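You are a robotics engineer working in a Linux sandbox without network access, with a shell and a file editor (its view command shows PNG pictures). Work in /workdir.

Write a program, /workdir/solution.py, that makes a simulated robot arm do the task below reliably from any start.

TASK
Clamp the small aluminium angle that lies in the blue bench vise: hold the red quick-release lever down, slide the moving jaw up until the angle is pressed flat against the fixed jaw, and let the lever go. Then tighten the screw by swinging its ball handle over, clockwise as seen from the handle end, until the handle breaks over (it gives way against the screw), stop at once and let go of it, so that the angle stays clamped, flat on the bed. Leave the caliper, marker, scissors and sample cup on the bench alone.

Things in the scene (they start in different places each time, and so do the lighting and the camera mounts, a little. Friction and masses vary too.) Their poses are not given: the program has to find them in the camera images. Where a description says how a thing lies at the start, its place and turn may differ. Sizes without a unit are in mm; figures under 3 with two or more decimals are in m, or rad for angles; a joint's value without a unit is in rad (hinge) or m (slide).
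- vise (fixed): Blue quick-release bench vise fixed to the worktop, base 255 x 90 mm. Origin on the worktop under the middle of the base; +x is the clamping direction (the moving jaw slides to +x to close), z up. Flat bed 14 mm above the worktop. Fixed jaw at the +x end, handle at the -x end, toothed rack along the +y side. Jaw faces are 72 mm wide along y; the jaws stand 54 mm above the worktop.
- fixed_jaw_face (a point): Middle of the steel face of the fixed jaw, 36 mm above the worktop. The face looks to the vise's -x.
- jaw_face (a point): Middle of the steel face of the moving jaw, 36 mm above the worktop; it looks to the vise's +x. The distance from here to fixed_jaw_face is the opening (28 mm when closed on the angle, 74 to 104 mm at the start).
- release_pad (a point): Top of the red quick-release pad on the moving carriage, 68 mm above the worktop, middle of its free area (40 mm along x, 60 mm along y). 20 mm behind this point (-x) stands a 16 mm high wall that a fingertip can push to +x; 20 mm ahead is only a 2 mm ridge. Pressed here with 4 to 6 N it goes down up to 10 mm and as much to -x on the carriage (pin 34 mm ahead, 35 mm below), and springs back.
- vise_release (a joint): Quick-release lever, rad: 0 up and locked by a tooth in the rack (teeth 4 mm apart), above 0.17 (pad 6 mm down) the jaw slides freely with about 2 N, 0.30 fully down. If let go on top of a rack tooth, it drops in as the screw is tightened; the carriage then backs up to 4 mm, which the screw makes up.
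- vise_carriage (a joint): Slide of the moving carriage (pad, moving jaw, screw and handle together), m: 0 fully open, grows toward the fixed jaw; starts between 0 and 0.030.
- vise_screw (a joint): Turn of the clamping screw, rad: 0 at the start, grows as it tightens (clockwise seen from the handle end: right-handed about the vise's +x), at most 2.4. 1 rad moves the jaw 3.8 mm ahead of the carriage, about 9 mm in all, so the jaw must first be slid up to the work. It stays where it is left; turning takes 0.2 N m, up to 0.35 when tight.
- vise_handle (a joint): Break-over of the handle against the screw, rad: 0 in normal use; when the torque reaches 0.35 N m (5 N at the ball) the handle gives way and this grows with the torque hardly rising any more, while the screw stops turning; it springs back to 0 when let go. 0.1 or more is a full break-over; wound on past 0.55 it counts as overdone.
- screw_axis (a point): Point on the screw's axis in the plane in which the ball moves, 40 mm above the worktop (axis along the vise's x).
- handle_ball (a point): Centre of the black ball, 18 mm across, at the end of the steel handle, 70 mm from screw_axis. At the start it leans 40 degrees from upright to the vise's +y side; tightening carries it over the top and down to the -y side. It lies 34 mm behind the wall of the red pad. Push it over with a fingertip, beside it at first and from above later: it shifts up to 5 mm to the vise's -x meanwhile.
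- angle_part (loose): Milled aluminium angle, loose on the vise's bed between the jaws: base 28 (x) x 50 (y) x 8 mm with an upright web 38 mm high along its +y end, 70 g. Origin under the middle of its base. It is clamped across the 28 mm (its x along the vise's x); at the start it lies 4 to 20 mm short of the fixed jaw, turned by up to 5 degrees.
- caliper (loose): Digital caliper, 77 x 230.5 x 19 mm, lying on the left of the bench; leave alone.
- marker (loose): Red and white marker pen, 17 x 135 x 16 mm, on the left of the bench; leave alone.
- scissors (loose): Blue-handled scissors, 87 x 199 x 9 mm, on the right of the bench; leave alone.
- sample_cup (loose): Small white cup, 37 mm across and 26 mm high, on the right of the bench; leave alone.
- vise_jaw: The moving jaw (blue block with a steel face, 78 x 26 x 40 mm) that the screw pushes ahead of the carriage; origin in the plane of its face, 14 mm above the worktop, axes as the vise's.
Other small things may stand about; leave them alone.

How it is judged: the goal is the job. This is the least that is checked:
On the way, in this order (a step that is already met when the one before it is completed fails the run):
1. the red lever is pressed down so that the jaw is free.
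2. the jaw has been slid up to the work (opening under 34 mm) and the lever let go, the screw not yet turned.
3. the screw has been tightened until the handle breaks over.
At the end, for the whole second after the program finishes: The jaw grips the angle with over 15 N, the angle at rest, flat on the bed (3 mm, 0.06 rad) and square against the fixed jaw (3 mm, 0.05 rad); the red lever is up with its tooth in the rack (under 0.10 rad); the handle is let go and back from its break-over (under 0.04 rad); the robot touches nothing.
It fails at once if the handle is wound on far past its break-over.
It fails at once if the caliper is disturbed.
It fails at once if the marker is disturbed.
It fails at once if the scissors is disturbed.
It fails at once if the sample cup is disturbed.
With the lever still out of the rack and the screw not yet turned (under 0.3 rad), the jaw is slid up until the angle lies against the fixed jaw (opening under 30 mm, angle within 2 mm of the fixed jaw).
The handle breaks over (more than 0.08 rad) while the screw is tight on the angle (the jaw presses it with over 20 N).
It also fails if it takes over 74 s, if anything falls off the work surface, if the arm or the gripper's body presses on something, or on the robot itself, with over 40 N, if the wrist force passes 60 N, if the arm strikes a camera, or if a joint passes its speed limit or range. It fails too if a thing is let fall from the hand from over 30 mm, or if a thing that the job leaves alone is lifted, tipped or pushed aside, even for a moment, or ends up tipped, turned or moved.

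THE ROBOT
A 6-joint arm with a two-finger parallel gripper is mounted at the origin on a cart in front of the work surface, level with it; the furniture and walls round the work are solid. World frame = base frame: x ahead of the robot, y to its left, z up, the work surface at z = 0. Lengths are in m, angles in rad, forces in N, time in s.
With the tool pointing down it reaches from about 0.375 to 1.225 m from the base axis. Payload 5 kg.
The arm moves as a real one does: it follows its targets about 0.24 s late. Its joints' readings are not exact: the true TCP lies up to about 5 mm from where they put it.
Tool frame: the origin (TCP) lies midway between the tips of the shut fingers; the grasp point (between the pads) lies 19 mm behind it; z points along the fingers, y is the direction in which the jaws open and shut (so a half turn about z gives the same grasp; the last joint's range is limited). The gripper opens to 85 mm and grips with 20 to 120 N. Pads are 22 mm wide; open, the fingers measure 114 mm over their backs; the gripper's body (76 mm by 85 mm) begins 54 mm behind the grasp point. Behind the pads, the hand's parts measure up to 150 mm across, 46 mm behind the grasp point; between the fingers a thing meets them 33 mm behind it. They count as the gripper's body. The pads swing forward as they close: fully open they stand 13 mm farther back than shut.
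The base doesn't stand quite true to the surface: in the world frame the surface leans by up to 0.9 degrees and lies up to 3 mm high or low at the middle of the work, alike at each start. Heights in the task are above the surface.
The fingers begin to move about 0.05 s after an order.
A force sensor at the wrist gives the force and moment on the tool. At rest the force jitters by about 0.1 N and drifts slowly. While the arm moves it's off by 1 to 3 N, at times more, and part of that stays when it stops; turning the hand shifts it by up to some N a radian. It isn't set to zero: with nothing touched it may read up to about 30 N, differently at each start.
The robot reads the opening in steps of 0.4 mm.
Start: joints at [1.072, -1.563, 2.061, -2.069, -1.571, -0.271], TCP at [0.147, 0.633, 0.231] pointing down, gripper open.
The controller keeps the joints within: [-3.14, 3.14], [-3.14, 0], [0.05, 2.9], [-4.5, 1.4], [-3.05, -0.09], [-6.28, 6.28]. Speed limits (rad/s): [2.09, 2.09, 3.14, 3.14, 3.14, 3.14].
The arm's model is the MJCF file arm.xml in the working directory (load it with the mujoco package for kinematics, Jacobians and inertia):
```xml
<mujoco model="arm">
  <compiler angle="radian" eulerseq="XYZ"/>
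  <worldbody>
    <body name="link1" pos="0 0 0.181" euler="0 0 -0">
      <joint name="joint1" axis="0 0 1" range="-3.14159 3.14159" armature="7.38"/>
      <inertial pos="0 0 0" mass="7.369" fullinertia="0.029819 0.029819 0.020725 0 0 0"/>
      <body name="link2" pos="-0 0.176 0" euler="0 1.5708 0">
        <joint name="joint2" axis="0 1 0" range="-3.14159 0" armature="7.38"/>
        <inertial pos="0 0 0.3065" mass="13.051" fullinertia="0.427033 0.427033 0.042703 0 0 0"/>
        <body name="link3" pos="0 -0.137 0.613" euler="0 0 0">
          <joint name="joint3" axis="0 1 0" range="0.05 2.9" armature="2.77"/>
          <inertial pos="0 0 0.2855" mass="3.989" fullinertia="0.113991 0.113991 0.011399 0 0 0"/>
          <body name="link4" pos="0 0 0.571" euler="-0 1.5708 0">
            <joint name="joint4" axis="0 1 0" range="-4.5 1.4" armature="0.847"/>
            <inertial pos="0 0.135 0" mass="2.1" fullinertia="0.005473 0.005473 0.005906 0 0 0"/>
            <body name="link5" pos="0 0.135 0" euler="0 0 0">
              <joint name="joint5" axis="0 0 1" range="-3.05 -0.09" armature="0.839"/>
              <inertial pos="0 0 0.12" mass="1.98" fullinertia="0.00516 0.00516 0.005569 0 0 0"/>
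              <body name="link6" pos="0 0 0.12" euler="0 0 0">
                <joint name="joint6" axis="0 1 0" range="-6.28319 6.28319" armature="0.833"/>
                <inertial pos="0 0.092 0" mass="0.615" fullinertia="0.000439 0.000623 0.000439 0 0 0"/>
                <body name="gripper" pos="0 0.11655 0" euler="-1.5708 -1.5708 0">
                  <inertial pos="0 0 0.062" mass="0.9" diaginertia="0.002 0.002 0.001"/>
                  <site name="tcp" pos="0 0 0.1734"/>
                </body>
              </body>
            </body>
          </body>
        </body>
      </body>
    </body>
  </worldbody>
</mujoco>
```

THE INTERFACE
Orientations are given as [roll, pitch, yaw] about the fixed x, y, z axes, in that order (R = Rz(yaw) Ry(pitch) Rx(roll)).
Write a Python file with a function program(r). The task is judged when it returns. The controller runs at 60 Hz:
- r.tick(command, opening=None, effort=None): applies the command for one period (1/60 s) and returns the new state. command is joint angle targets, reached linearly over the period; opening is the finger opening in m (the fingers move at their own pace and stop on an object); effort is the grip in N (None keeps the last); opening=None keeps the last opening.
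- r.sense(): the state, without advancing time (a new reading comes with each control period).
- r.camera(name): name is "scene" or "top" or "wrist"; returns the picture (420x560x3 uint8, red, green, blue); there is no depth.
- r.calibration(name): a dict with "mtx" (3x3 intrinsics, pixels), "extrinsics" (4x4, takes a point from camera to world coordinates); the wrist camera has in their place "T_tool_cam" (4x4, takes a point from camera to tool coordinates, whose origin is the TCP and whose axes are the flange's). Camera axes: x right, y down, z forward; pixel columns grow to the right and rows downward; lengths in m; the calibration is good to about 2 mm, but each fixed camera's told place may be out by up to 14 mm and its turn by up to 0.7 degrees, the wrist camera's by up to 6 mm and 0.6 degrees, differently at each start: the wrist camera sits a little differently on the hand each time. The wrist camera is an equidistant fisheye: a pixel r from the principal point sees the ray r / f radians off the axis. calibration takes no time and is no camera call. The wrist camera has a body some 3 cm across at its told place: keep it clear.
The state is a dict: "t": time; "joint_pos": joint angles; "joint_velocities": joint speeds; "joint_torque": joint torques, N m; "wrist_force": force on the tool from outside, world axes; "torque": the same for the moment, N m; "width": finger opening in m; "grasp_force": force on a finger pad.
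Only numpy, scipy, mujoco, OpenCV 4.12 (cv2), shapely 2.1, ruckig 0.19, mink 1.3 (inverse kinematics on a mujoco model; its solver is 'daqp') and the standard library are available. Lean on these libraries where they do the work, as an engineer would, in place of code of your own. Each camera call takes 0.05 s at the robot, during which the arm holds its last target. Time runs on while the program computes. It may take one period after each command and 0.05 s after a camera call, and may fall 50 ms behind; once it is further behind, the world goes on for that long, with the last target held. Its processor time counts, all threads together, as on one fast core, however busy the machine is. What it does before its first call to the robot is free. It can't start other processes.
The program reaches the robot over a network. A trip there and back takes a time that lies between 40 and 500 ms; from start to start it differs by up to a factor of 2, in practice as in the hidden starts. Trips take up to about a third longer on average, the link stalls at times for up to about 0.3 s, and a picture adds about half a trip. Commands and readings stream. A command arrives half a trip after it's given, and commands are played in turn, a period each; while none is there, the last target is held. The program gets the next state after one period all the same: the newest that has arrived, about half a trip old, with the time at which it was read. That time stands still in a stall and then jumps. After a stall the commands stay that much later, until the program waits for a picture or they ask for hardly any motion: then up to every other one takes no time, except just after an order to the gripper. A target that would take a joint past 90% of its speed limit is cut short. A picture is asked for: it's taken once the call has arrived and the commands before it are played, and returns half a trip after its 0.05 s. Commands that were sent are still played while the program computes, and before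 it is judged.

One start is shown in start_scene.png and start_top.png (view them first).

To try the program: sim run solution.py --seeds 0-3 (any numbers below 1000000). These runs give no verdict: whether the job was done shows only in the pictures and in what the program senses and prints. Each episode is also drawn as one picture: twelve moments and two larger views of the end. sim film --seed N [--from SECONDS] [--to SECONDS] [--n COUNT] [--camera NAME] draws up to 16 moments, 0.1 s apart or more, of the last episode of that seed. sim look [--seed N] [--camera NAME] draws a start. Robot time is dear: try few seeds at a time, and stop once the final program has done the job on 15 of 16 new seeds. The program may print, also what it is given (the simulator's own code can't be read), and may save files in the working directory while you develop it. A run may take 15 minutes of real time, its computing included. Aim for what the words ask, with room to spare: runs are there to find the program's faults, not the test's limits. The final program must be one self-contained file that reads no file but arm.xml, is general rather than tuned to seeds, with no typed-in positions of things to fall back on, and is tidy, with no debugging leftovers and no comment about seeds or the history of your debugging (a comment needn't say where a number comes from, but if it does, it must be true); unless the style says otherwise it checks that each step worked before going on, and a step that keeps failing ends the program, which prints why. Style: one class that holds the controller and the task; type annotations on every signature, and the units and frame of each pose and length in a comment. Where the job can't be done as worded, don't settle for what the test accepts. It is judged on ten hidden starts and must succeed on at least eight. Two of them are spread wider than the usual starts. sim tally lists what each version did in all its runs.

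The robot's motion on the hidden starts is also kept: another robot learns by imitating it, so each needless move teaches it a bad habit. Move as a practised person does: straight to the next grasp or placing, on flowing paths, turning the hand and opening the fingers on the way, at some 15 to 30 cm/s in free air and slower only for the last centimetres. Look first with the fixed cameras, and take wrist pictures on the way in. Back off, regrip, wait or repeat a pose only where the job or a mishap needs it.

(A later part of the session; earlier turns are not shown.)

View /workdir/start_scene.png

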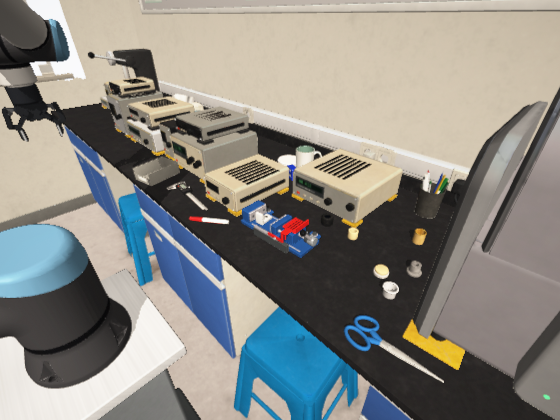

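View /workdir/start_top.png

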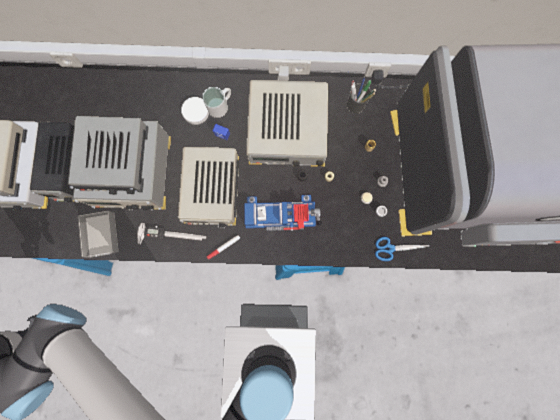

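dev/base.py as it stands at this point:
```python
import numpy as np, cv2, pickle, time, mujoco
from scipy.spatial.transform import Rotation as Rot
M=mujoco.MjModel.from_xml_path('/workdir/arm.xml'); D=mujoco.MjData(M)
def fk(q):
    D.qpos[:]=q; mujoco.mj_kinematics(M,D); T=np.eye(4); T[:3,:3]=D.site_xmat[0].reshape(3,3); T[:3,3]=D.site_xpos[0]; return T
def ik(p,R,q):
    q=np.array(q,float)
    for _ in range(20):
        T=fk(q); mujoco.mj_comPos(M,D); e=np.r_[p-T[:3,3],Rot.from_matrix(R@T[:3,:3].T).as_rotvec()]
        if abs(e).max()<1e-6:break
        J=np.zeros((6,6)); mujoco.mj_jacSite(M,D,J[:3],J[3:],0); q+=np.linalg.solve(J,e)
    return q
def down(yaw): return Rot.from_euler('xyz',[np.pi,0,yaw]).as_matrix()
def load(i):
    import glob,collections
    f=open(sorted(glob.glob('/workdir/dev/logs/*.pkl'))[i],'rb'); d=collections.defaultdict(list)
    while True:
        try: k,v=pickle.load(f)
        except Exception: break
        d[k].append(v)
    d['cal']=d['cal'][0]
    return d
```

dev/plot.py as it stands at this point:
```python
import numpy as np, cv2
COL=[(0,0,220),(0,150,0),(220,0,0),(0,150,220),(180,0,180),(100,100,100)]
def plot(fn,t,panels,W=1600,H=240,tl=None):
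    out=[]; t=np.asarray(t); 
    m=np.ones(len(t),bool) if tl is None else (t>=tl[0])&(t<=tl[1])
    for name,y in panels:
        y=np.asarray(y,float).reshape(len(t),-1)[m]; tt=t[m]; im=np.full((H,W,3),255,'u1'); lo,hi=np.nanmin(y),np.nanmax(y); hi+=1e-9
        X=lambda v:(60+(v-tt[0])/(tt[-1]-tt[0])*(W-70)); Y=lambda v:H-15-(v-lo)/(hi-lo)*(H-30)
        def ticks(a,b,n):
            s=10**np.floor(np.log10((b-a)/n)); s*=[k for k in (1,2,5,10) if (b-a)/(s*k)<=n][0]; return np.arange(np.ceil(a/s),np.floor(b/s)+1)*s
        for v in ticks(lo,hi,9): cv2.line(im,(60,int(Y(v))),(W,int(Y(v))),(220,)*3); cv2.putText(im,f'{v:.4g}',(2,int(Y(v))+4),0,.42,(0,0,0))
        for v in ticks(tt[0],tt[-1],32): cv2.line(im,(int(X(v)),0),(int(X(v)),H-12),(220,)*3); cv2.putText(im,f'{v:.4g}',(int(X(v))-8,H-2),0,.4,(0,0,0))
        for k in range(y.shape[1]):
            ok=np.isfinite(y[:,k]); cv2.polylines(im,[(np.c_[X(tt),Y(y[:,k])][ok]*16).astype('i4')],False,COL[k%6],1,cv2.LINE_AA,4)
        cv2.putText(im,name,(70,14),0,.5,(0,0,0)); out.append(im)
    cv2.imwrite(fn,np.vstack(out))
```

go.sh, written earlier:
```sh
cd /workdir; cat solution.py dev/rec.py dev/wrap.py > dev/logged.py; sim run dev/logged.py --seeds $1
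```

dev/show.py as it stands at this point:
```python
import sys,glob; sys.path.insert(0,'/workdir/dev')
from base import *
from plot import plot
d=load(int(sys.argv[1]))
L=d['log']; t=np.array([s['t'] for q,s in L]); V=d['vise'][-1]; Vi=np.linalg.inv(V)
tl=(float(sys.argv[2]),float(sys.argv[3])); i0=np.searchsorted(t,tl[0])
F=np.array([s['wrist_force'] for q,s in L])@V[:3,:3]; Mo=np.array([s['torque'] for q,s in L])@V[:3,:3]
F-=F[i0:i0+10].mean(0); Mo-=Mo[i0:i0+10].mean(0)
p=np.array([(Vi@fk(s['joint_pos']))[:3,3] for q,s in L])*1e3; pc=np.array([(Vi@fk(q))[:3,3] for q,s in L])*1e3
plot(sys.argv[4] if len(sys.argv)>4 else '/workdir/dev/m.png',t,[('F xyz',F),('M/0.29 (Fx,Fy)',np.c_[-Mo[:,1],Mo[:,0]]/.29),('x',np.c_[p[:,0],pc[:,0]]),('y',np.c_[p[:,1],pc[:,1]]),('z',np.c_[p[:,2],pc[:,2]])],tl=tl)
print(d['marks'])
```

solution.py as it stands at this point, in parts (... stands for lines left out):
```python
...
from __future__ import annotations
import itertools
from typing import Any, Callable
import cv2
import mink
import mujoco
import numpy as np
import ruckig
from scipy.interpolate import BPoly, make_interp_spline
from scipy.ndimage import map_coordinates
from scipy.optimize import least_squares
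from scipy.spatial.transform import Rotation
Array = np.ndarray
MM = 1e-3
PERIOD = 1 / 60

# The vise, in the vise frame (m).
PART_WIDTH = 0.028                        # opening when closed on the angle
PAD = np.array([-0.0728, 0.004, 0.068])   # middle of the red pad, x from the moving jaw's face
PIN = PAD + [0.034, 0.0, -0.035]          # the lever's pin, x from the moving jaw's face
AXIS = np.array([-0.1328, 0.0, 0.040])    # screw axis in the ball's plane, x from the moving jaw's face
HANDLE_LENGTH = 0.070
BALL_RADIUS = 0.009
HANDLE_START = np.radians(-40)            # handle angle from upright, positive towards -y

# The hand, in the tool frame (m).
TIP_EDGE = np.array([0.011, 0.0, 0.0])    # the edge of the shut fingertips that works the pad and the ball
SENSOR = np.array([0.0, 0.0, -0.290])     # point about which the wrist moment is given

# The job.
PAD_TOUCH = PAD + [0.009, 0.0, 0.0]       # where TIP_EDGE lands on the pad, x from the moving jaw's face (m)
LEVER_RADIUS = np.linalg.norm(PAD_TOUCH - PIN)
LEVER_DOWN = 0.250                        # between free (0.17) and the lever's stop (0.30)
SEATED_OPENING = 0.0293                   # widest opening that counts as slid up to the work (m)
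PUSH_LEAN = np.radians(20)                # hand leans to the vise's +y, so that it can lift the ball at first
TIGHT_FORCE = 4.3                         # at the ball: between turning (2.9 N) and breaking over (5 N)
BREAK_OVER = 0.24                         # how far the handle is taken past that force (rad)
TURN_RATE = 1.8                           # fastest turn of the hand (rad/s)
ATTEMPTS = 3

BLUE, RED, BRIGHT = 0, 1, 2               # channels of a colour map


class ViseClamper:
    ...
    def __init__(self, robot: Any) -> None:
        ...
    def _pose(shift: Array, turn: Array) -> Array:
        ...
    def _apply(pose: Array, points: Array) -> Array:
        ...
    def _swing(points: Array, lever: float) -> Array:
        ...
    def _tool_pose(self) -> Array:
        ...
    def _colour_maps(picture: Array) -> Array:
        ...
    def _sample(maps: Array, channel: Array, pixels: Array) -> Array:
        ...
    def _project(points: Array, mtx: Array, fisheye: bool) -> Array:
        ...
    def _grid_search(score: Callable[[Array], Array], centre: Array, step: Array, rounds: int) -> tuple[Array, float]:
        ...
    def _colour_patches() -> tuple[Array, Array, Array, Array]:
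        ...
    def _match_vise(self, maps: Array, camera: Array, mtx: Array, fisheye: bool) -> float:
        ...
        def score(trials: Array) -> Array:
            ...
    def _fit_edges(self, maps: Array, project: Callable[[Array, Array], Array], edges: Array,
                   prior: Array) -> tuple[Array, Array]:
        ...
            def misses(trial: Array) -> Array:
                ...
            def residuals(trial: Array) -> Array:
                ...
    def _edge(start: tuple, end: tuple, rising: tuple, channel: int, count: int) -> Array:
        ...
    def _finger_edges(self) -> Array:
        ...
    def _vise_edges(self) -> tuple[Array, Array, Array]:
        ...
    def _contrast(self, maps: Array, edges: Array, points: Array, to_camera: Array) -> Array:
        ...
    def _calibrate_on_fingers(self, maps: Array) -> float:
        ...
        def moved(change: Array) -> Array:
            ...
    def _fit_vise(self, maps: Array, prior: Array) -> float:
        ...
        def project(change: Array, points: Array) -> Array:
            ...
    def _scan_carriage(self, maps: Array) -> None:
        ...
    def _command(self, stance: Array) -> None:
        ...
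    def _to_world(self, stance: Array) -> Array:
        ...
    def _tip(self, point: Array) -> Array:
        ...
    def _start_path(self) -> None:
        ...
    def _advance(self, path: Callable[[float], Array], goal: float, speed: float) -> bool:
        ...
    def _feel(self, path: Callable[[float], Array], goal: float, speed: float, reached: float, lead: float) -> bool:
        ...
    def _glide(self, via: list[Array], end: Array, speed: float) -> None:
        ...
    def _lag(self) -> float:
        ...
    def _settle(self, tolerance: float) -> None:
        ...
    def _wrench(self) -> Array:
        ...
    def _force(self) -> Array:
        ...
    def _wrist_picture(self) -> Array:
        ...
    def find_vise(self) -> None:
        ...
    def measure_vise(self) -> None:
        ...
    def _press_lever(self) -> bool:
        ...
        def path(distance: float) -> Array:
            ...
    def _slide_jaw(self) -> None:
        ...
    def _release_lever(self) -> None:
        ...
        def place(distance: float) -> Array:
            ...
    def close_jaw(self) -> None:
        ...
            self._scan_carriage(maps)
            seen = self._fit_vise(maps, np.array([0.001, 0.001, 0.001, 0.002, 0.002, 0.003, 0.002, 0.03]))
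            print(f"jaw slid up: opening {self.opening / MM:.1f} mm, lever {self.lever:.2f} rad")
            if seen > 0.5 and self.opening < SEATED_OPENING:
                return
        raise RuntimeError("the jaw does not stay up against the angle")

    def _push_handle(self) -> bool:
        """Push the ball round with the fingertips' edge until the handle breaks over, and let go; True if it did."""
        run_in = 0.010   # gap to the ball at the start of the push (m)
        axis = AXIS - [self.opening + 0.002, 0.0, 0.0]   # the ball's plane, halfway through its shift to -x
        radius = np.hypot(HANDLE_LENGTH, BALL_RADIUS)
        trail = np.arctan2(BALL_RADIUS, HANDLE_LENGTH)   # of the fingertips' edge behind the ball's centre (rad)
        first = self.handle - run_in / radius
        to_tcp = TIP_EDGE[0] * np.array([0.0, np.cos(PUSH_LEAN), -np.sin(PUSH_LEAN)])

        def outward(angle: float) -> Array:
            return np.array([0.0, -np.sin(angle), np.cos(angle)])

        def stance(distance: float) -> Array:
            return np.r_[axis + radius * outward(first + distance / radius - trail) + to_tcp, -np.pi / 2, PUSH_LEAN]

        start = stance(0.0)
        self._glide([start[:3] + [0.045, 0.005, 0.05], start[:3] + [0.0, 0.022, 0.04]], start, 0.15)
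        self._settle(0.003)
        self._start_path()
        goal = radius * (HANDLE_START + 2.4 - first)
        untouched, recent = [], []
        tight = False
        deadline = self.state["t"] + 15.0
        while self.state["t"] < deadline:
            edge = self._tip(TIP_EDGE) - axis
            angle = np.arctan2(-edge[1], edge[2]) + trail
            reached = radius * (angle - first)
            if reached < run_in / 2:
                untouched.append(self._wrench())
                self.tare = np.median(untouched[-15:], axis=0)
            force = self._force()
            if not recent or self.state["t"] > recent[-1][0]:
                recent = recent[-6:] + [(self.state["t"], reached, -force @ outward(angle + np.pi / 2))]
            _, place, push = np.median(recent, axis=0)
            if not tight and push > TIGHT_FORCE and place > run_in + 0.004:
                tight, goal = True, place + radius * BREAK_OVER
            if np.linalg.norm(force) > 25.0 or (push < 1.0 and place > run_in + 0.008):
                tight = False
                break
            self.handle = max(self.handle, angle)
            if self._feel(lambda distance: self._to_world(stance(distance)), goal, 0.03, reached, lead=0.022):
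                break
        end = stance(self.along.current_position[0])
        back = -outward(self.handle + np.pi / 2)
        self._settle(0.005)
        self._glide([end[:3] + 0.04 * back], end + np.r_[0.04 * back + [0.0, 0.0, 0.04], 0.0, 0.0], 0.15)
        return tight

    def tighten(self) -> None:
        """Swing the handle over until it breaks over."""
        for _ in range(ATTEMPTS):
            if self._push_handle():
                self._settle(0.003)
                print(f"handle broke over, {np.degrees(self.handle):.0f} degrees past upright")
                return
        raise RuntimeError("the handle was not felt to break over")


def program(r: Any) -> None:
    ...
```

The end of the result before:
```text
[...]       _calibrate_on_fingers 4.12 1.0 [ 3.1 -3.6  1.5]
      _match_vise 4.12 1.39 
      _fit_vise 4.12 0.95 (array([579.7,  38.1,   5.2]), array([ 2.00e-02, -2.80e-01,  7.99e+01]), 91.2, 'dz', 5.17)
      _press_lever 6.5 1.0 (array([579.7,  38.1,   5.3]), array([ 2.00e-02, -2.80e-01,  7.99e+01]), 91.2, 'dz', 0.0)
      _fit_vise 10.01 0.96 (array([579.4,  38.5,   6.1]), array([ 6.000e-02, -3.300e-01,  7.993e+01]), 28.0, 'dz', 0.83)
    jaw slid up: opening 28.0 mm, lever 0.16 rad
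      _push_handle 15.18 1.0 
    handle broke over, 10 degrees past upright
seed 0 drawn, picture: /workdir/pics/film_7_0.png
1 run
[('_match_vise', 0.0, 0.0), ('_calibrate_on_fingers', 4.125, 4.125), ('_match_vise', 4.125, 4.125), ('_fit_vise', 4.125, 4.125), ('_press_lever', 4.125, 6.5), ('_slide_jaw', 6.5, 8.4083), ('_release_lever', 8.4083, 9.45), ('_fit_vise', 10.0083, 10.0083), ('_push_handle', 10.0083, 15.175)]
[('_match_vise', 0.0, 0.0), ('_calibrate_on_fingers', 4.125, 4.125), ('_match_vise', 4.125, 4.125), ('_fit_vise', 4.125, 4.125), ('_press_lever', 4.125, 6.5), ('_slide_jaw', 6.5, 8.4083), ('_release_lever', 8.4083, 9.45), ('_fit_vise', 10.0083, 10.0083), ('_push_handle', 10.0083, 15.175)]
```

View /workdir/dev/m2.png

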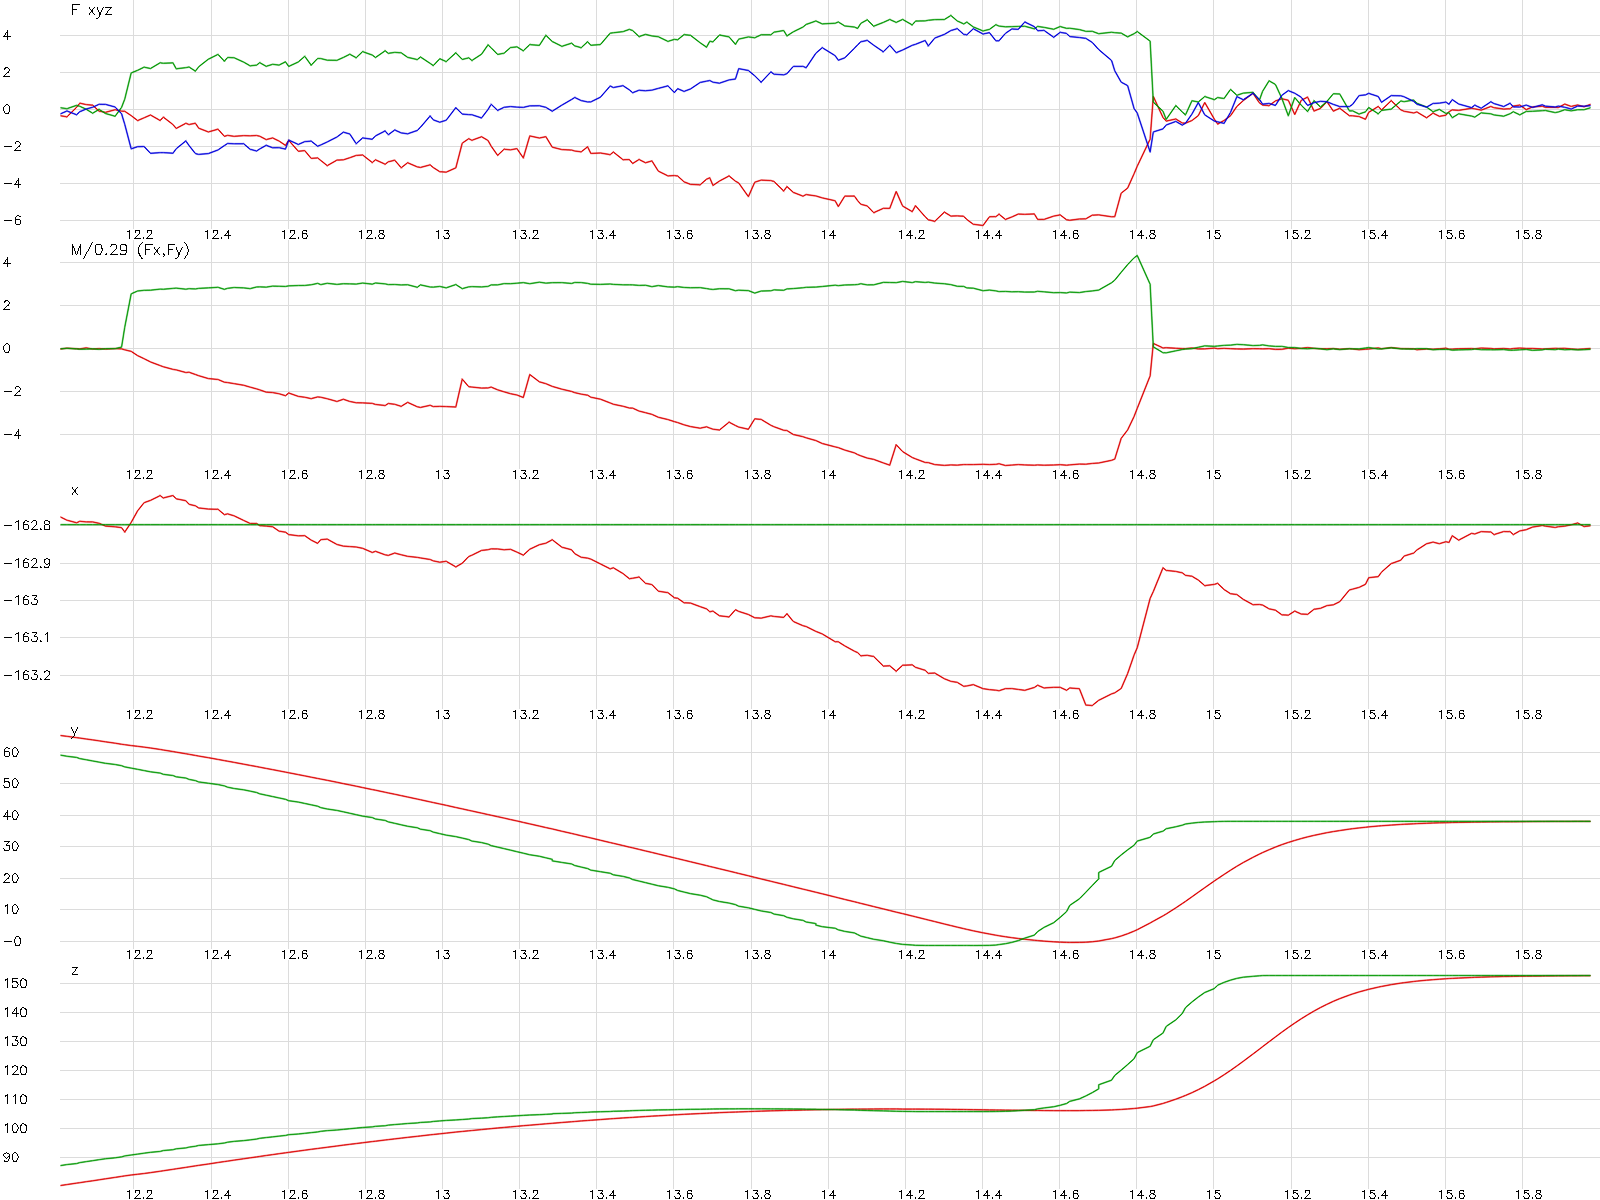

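```bash
cd /workdir; python - <<'E'
s=open('solution.py').read()
def rep(*a):
    global s
    for o,n in zip(a[::2],a[1::2]):
        assert o in s,o
        s=s.replace(o,n)
rep("        axis = AXIS - [self.opening + 0.002, 0.0, 0.0]   # the ball's plane, halfway through its shift to -x\n","        axis = AXIS - [self.opening, 0.0, 0.0]\n",
"""            return np.r_[axis + radius * outward(first + distance / radius - trail) + to_tcp, -np.pi / 2, PUSH_LEAN]
""","""            \"\"\"The hand goes along with the carriage as that backs up into the rack.\"\"\"
            angle = first + distance / radius
            shift = [0.001 - np.clip(SCREW_LEAD * (angle - HANDLE_START), 0.0, RACK_PITCH), 0.0, 0.0]
            return np.r_[axis + shift + radius * outward(angle - trail) + to_tcp, -np.pi / 2, PUSH_LEAN]
""","HANDLE_LENGTH = 0.070\n","SCREW_LEAD = 0.0038                       # per rad\nRACK_PITCH = 0.004\nHANDLE_LENGTH = 0.070\n",
"BREAK_OVER = 0.24 ","BREAK_OVER = 0.38 ")
open('solution.py','w').write(s)
E
cat > dev/tang.py <<'E'
import sys; sys.path[:0]=['/workdir','/workdir/dev']
from base import *
from plot import plot
from solution import AXIS,TIP_EDGE,SENSOR
ims=[]
for k in sys.argv[1:]:
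    d=load(int(k));m=[m for m in d['marks'] if m[0]=='_push_handle'][0];V=d['vise'][-1];L=[s for q,s in d['log'] if m[1]+1<s['t']]
    rows=[];W=np.array([np.r_[s['wrist_force'],s['torque']] for s in L]);T=[np.linalg.inv(V)@fk(s['joint_pos']) for s in L]
    e=np.array([t[:3,3]+t[:3,:3]@TIP_EDGE-AXIS for t in T]);a=np.arctan2(-e[:,1],e[:,2])+.128
    i0=a.argmin();i1=np.where(a<-.77)[0].max();W=W-np.median(W[i1-10:i1],0);W=np.c_[W[:,:3]@V[:3,:3],W[:,3:]@V[:3,:3]]
    for w,t,an in zip(W,T,a):
        arm=t[:3,:3]@(TIP_EDGE-SENSOR);f=(arm*(arm@w[:3])+np.cross(w[3:],arm))/(arm@arm);tg=np.array([0,np.cos(an),np.sin(an)]);rows.append([f@tg,w[:3]@tg,f@[0,-np.sin(an),np.cos(an)],f[0]])
    rows=np.array(rows);t=np.array([s['t'] for s in L])
    sel=slice(i0,a.argmax()+25)
    plot('/tmp/a.png',t[sel],[('tangential fused/raw, angle*5',np.c_[rows[sel,:2],np.clip(a[sel],-1,2)*5]),('radial, x',rows[sel,2:])],W=800,H=260);ims.append(cv2.imread('/tmp/a.png'))
if len(ims)%2: ims.append(ims[0]*0)
cv2.imwrite('/workdir/dev/m.png',np.vstack([np.hstack(ims[i:i+2]) for i in range(0,len(ims),2)]))
E
bash dev/go.sh 0-2; python dev/tang.py -4 -3 -2 -1
```

View /workdir/dev/m.png

```text
seed 0: ran (17.98 s, 0.07 s of it while the program computed)
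  peaks (forces smoothed over 0.04 s; joint_speed as a share of its limit): {'wrist_N': 18.37, 'joint_speed': 0.51}
  printed:
    /workdir/dev/logs/1799215518262.pkl
      _match_vise 0.0 1.06 
      _calibrate_on_fingers 4.12 1.0 [ 3.1 -3.6  1.5]
      _match_vise 4.12 1.39 
      _fit_vise 4.12 0.95 (array([579.7,  38.1,   5.2]), array([ 2.00e-02, -2.80e-01,  7.99e+01]), 91.2, 'dz', 5.17)
      _press_lever 6.49 1.0 (array([579.7,  38.1,   5.3]), array([ 2.00e-02, -2.80e-01,  7.99e+01]), 91.2, 'dz', 0.0)
      _fit_vise 10.0 0.96 (array([579.4,  38.5,   6.1]), array([ 5.000e-02, -3.300e-01,  7.993e+01]), 28.0, 'dz', 0.84)
    jaw slid up: opening 28.0 mm, lever 0.16 rad
      _push_handle 15.62 1.0 
    handle broke over, 21 degrees past upright
seed 1: ran (18.05 s, 0.06 s of it while the program computed)
  peaks (forces smoothed over 0.04 s; joint_speed as a share of its limit): {'wrist_N': 14.08, 'joint_speed': 0.47}
  printed:
    /workdir/dev/logs/1799215518808.pkl
      _match_vise 0.0 1.1 
      _calibrate_on_fingers 3.98 1.0 [2.4 2.6 0.7]
      _match_vise 3.98 1.16 
      _fit_vise 3.98 0.95 (array([503.2,  32.8,   4.3]), array([ -0.3 ,  -0.14, 102.88]), 95.2, 'dz', 4.3)
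      _press_lever 6.29 1.0 (array([503.2,  32.8,   4.9]), array([ -0.3 ,  -0.14, 102.88]), 95.2, 'dz', 0.0)
      _fit_vise 9.96 0.96 (array([502.5,  33.3,   6.3]), array([ -0.28,  -0.18, 102.91]), 27.9, 'dz', 1.41)
    jaw slid up: opening 27.9 mm, lever 0.16 rad
      _push_handle 15.72 1.0 
    handle broke over, 25 degrees past upright
seed 2: ran (18.52 s)
  peaks (forces smoothed over 0.04 s; joint_speed as a share of its limit): {'wrist_N': 18.21, 'joint_speed': 0.52}
  printed:
    /workdir/dev/logs/1799215518826.pkl
      _match_vise 0.0 1.11 
      _calibrate_on_fingers 4.36 1.0 [ 4.5 -2.1 -1. ]
      _match_vise 4.36 1.4 
      _fit_vise 4.36 1.0 (array([610.3,  -4.3,   4.2]), array([-0.12, -0.1 , 78.23]), 87.1, 'dz', 4.21)
      _press_lever 6.74 1.0 (array([610.3,  -4.3,   4.5]), array([-0.12, -0.1 , 78.23]), 87.1, 'dz', 0.0)
      _fit_vise 10.15 0.96 (array([609.4,  -4.1,   5.5]), array([-0.22, -0.16, 78.21]), 28.3, 'dz', 0.98)
    jaw slid up: opening 28.3 mm, lever 0.17 rad
      _push_handle 15.99 1.0 
    handle broke over, 23 degrees past upright
seed 0 drawn, picture: /workdir/pics/film_10_0.png
seed 1 drawn, picture: /workdir/pics/film_10_1.png
seed 2 drawn, picture: /workdir/pics/film_10_2.png
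3 run
```

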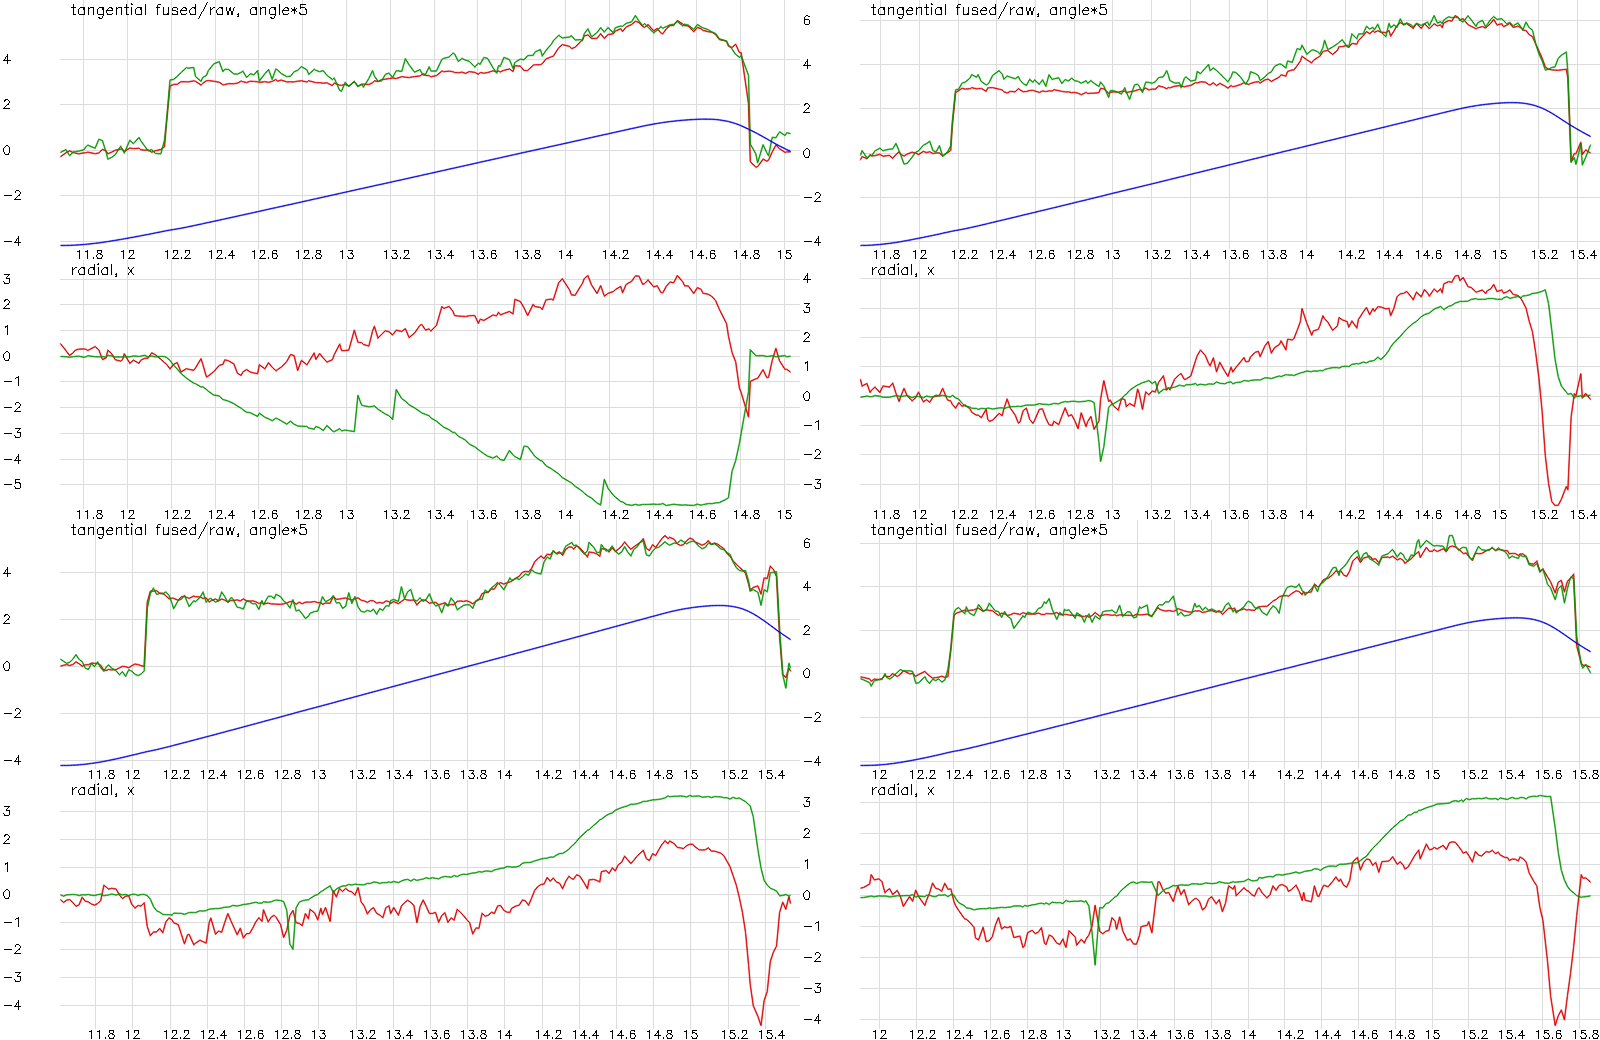

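```bash
cd /workdir/dev; cat > final.py <<'E'
import os,sys; sys.path[:0]=['/workdir','/workdir/dev']; os.chdir('/workdir')
from solution import *
from base import load,fk
C=ViseClamper;out=[]
for k in range(-int(sys.argv[1]),0):
    d=load(k);_,im,s,_=d['pics'][-1];K=d['cal']['wrist']['mtx'];V=d['vise'][-1];T=np.linalg.inv(fk(s['joint_pos'])@d['mount'][-1])@V
    # rest angle of the handle: darkest disc / bright rod next to it
    g=cv2.GaussianBlur(im.astype('f4').max(2),(0,0),.7)[None];best=[]
    for a in np.arange(-.8,1.6,.005):
      for x in np.arange(-.168,-.160,.001):
        o=np.array([0,-np.sin(a),np.cos(a)]);b=C._apply(T,np.array([x,0,.04])+.07*o);u=C._project(b,K,True);r=.009/np.linalg.norm(b)*K[0,0]
        n=np.c_[np.cos(np.arange(24)*np.pi/12),np.sin(np.arange(24)*np.pi/12)];f=lambda q:np.log(C._sample(g,0,u+n*q)+8)
        best.append((np.nan_to_num(np.clip(f(r+1.5)-f(r-1.5),-.5,.5)).mean(),a,x,u,r))
    sc,a,x,u,r=max(best,key=lambda b:b[0])
    m=[m for m in d['marks'] if m[0]=='_push_handle'][-1]
    e=np.array([C._apply(np.linalg.inv(V)@fk(s['joint_pos']),TIP_EDGE)-AXIS for q,s in d['log'] if m[2]-2<s['t']<m[2]]);am=(np.arctan2(-e[:,1],e[:,2])+.128).max()
    print(k,f'rest {a:.2f} max {am:.2f} break-over {am-a:.2f} x {x:.3f} score {sc:.2f} t {d["end"][0]["t"]:.1f}')
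    im=(255*(im/255)**.7).astype('u1');cv2.circle(im,tuple(u.round().astype(int)),int(r+3),(0,255,0));out.append(im[:340,:450,::-1])
while len(out)%4: out.append(out[0]*0)
cv2.imwrite('dev/m2.png',np.vstack([np.hstack(out[i:i+4]) for i in range(0,len(out),4)]))
E
python final.py 4; python show.py -1 4.4 12.6 m.png >/dev/null
```

View /workdir/dev/m2.png

View /workdir/dev/m.png

View /workdir/pics/film_10_2.png

```text
-4 rest 0.15 max 0.28 break-over 0.13 x -0.163 score 0.50 t 15.5
-3 rest 0.22 max 0.46 break-over 0.24 x -0.163 score 0.50 t 15.9
-2 rest 0.22 max 0.52 break-over 0.31 x -0.164 score 0.48 t 16.1
-1 rest 0.23 max 0.52 break-over 0.29 x -0.165 score 0.50 t 16.3
```

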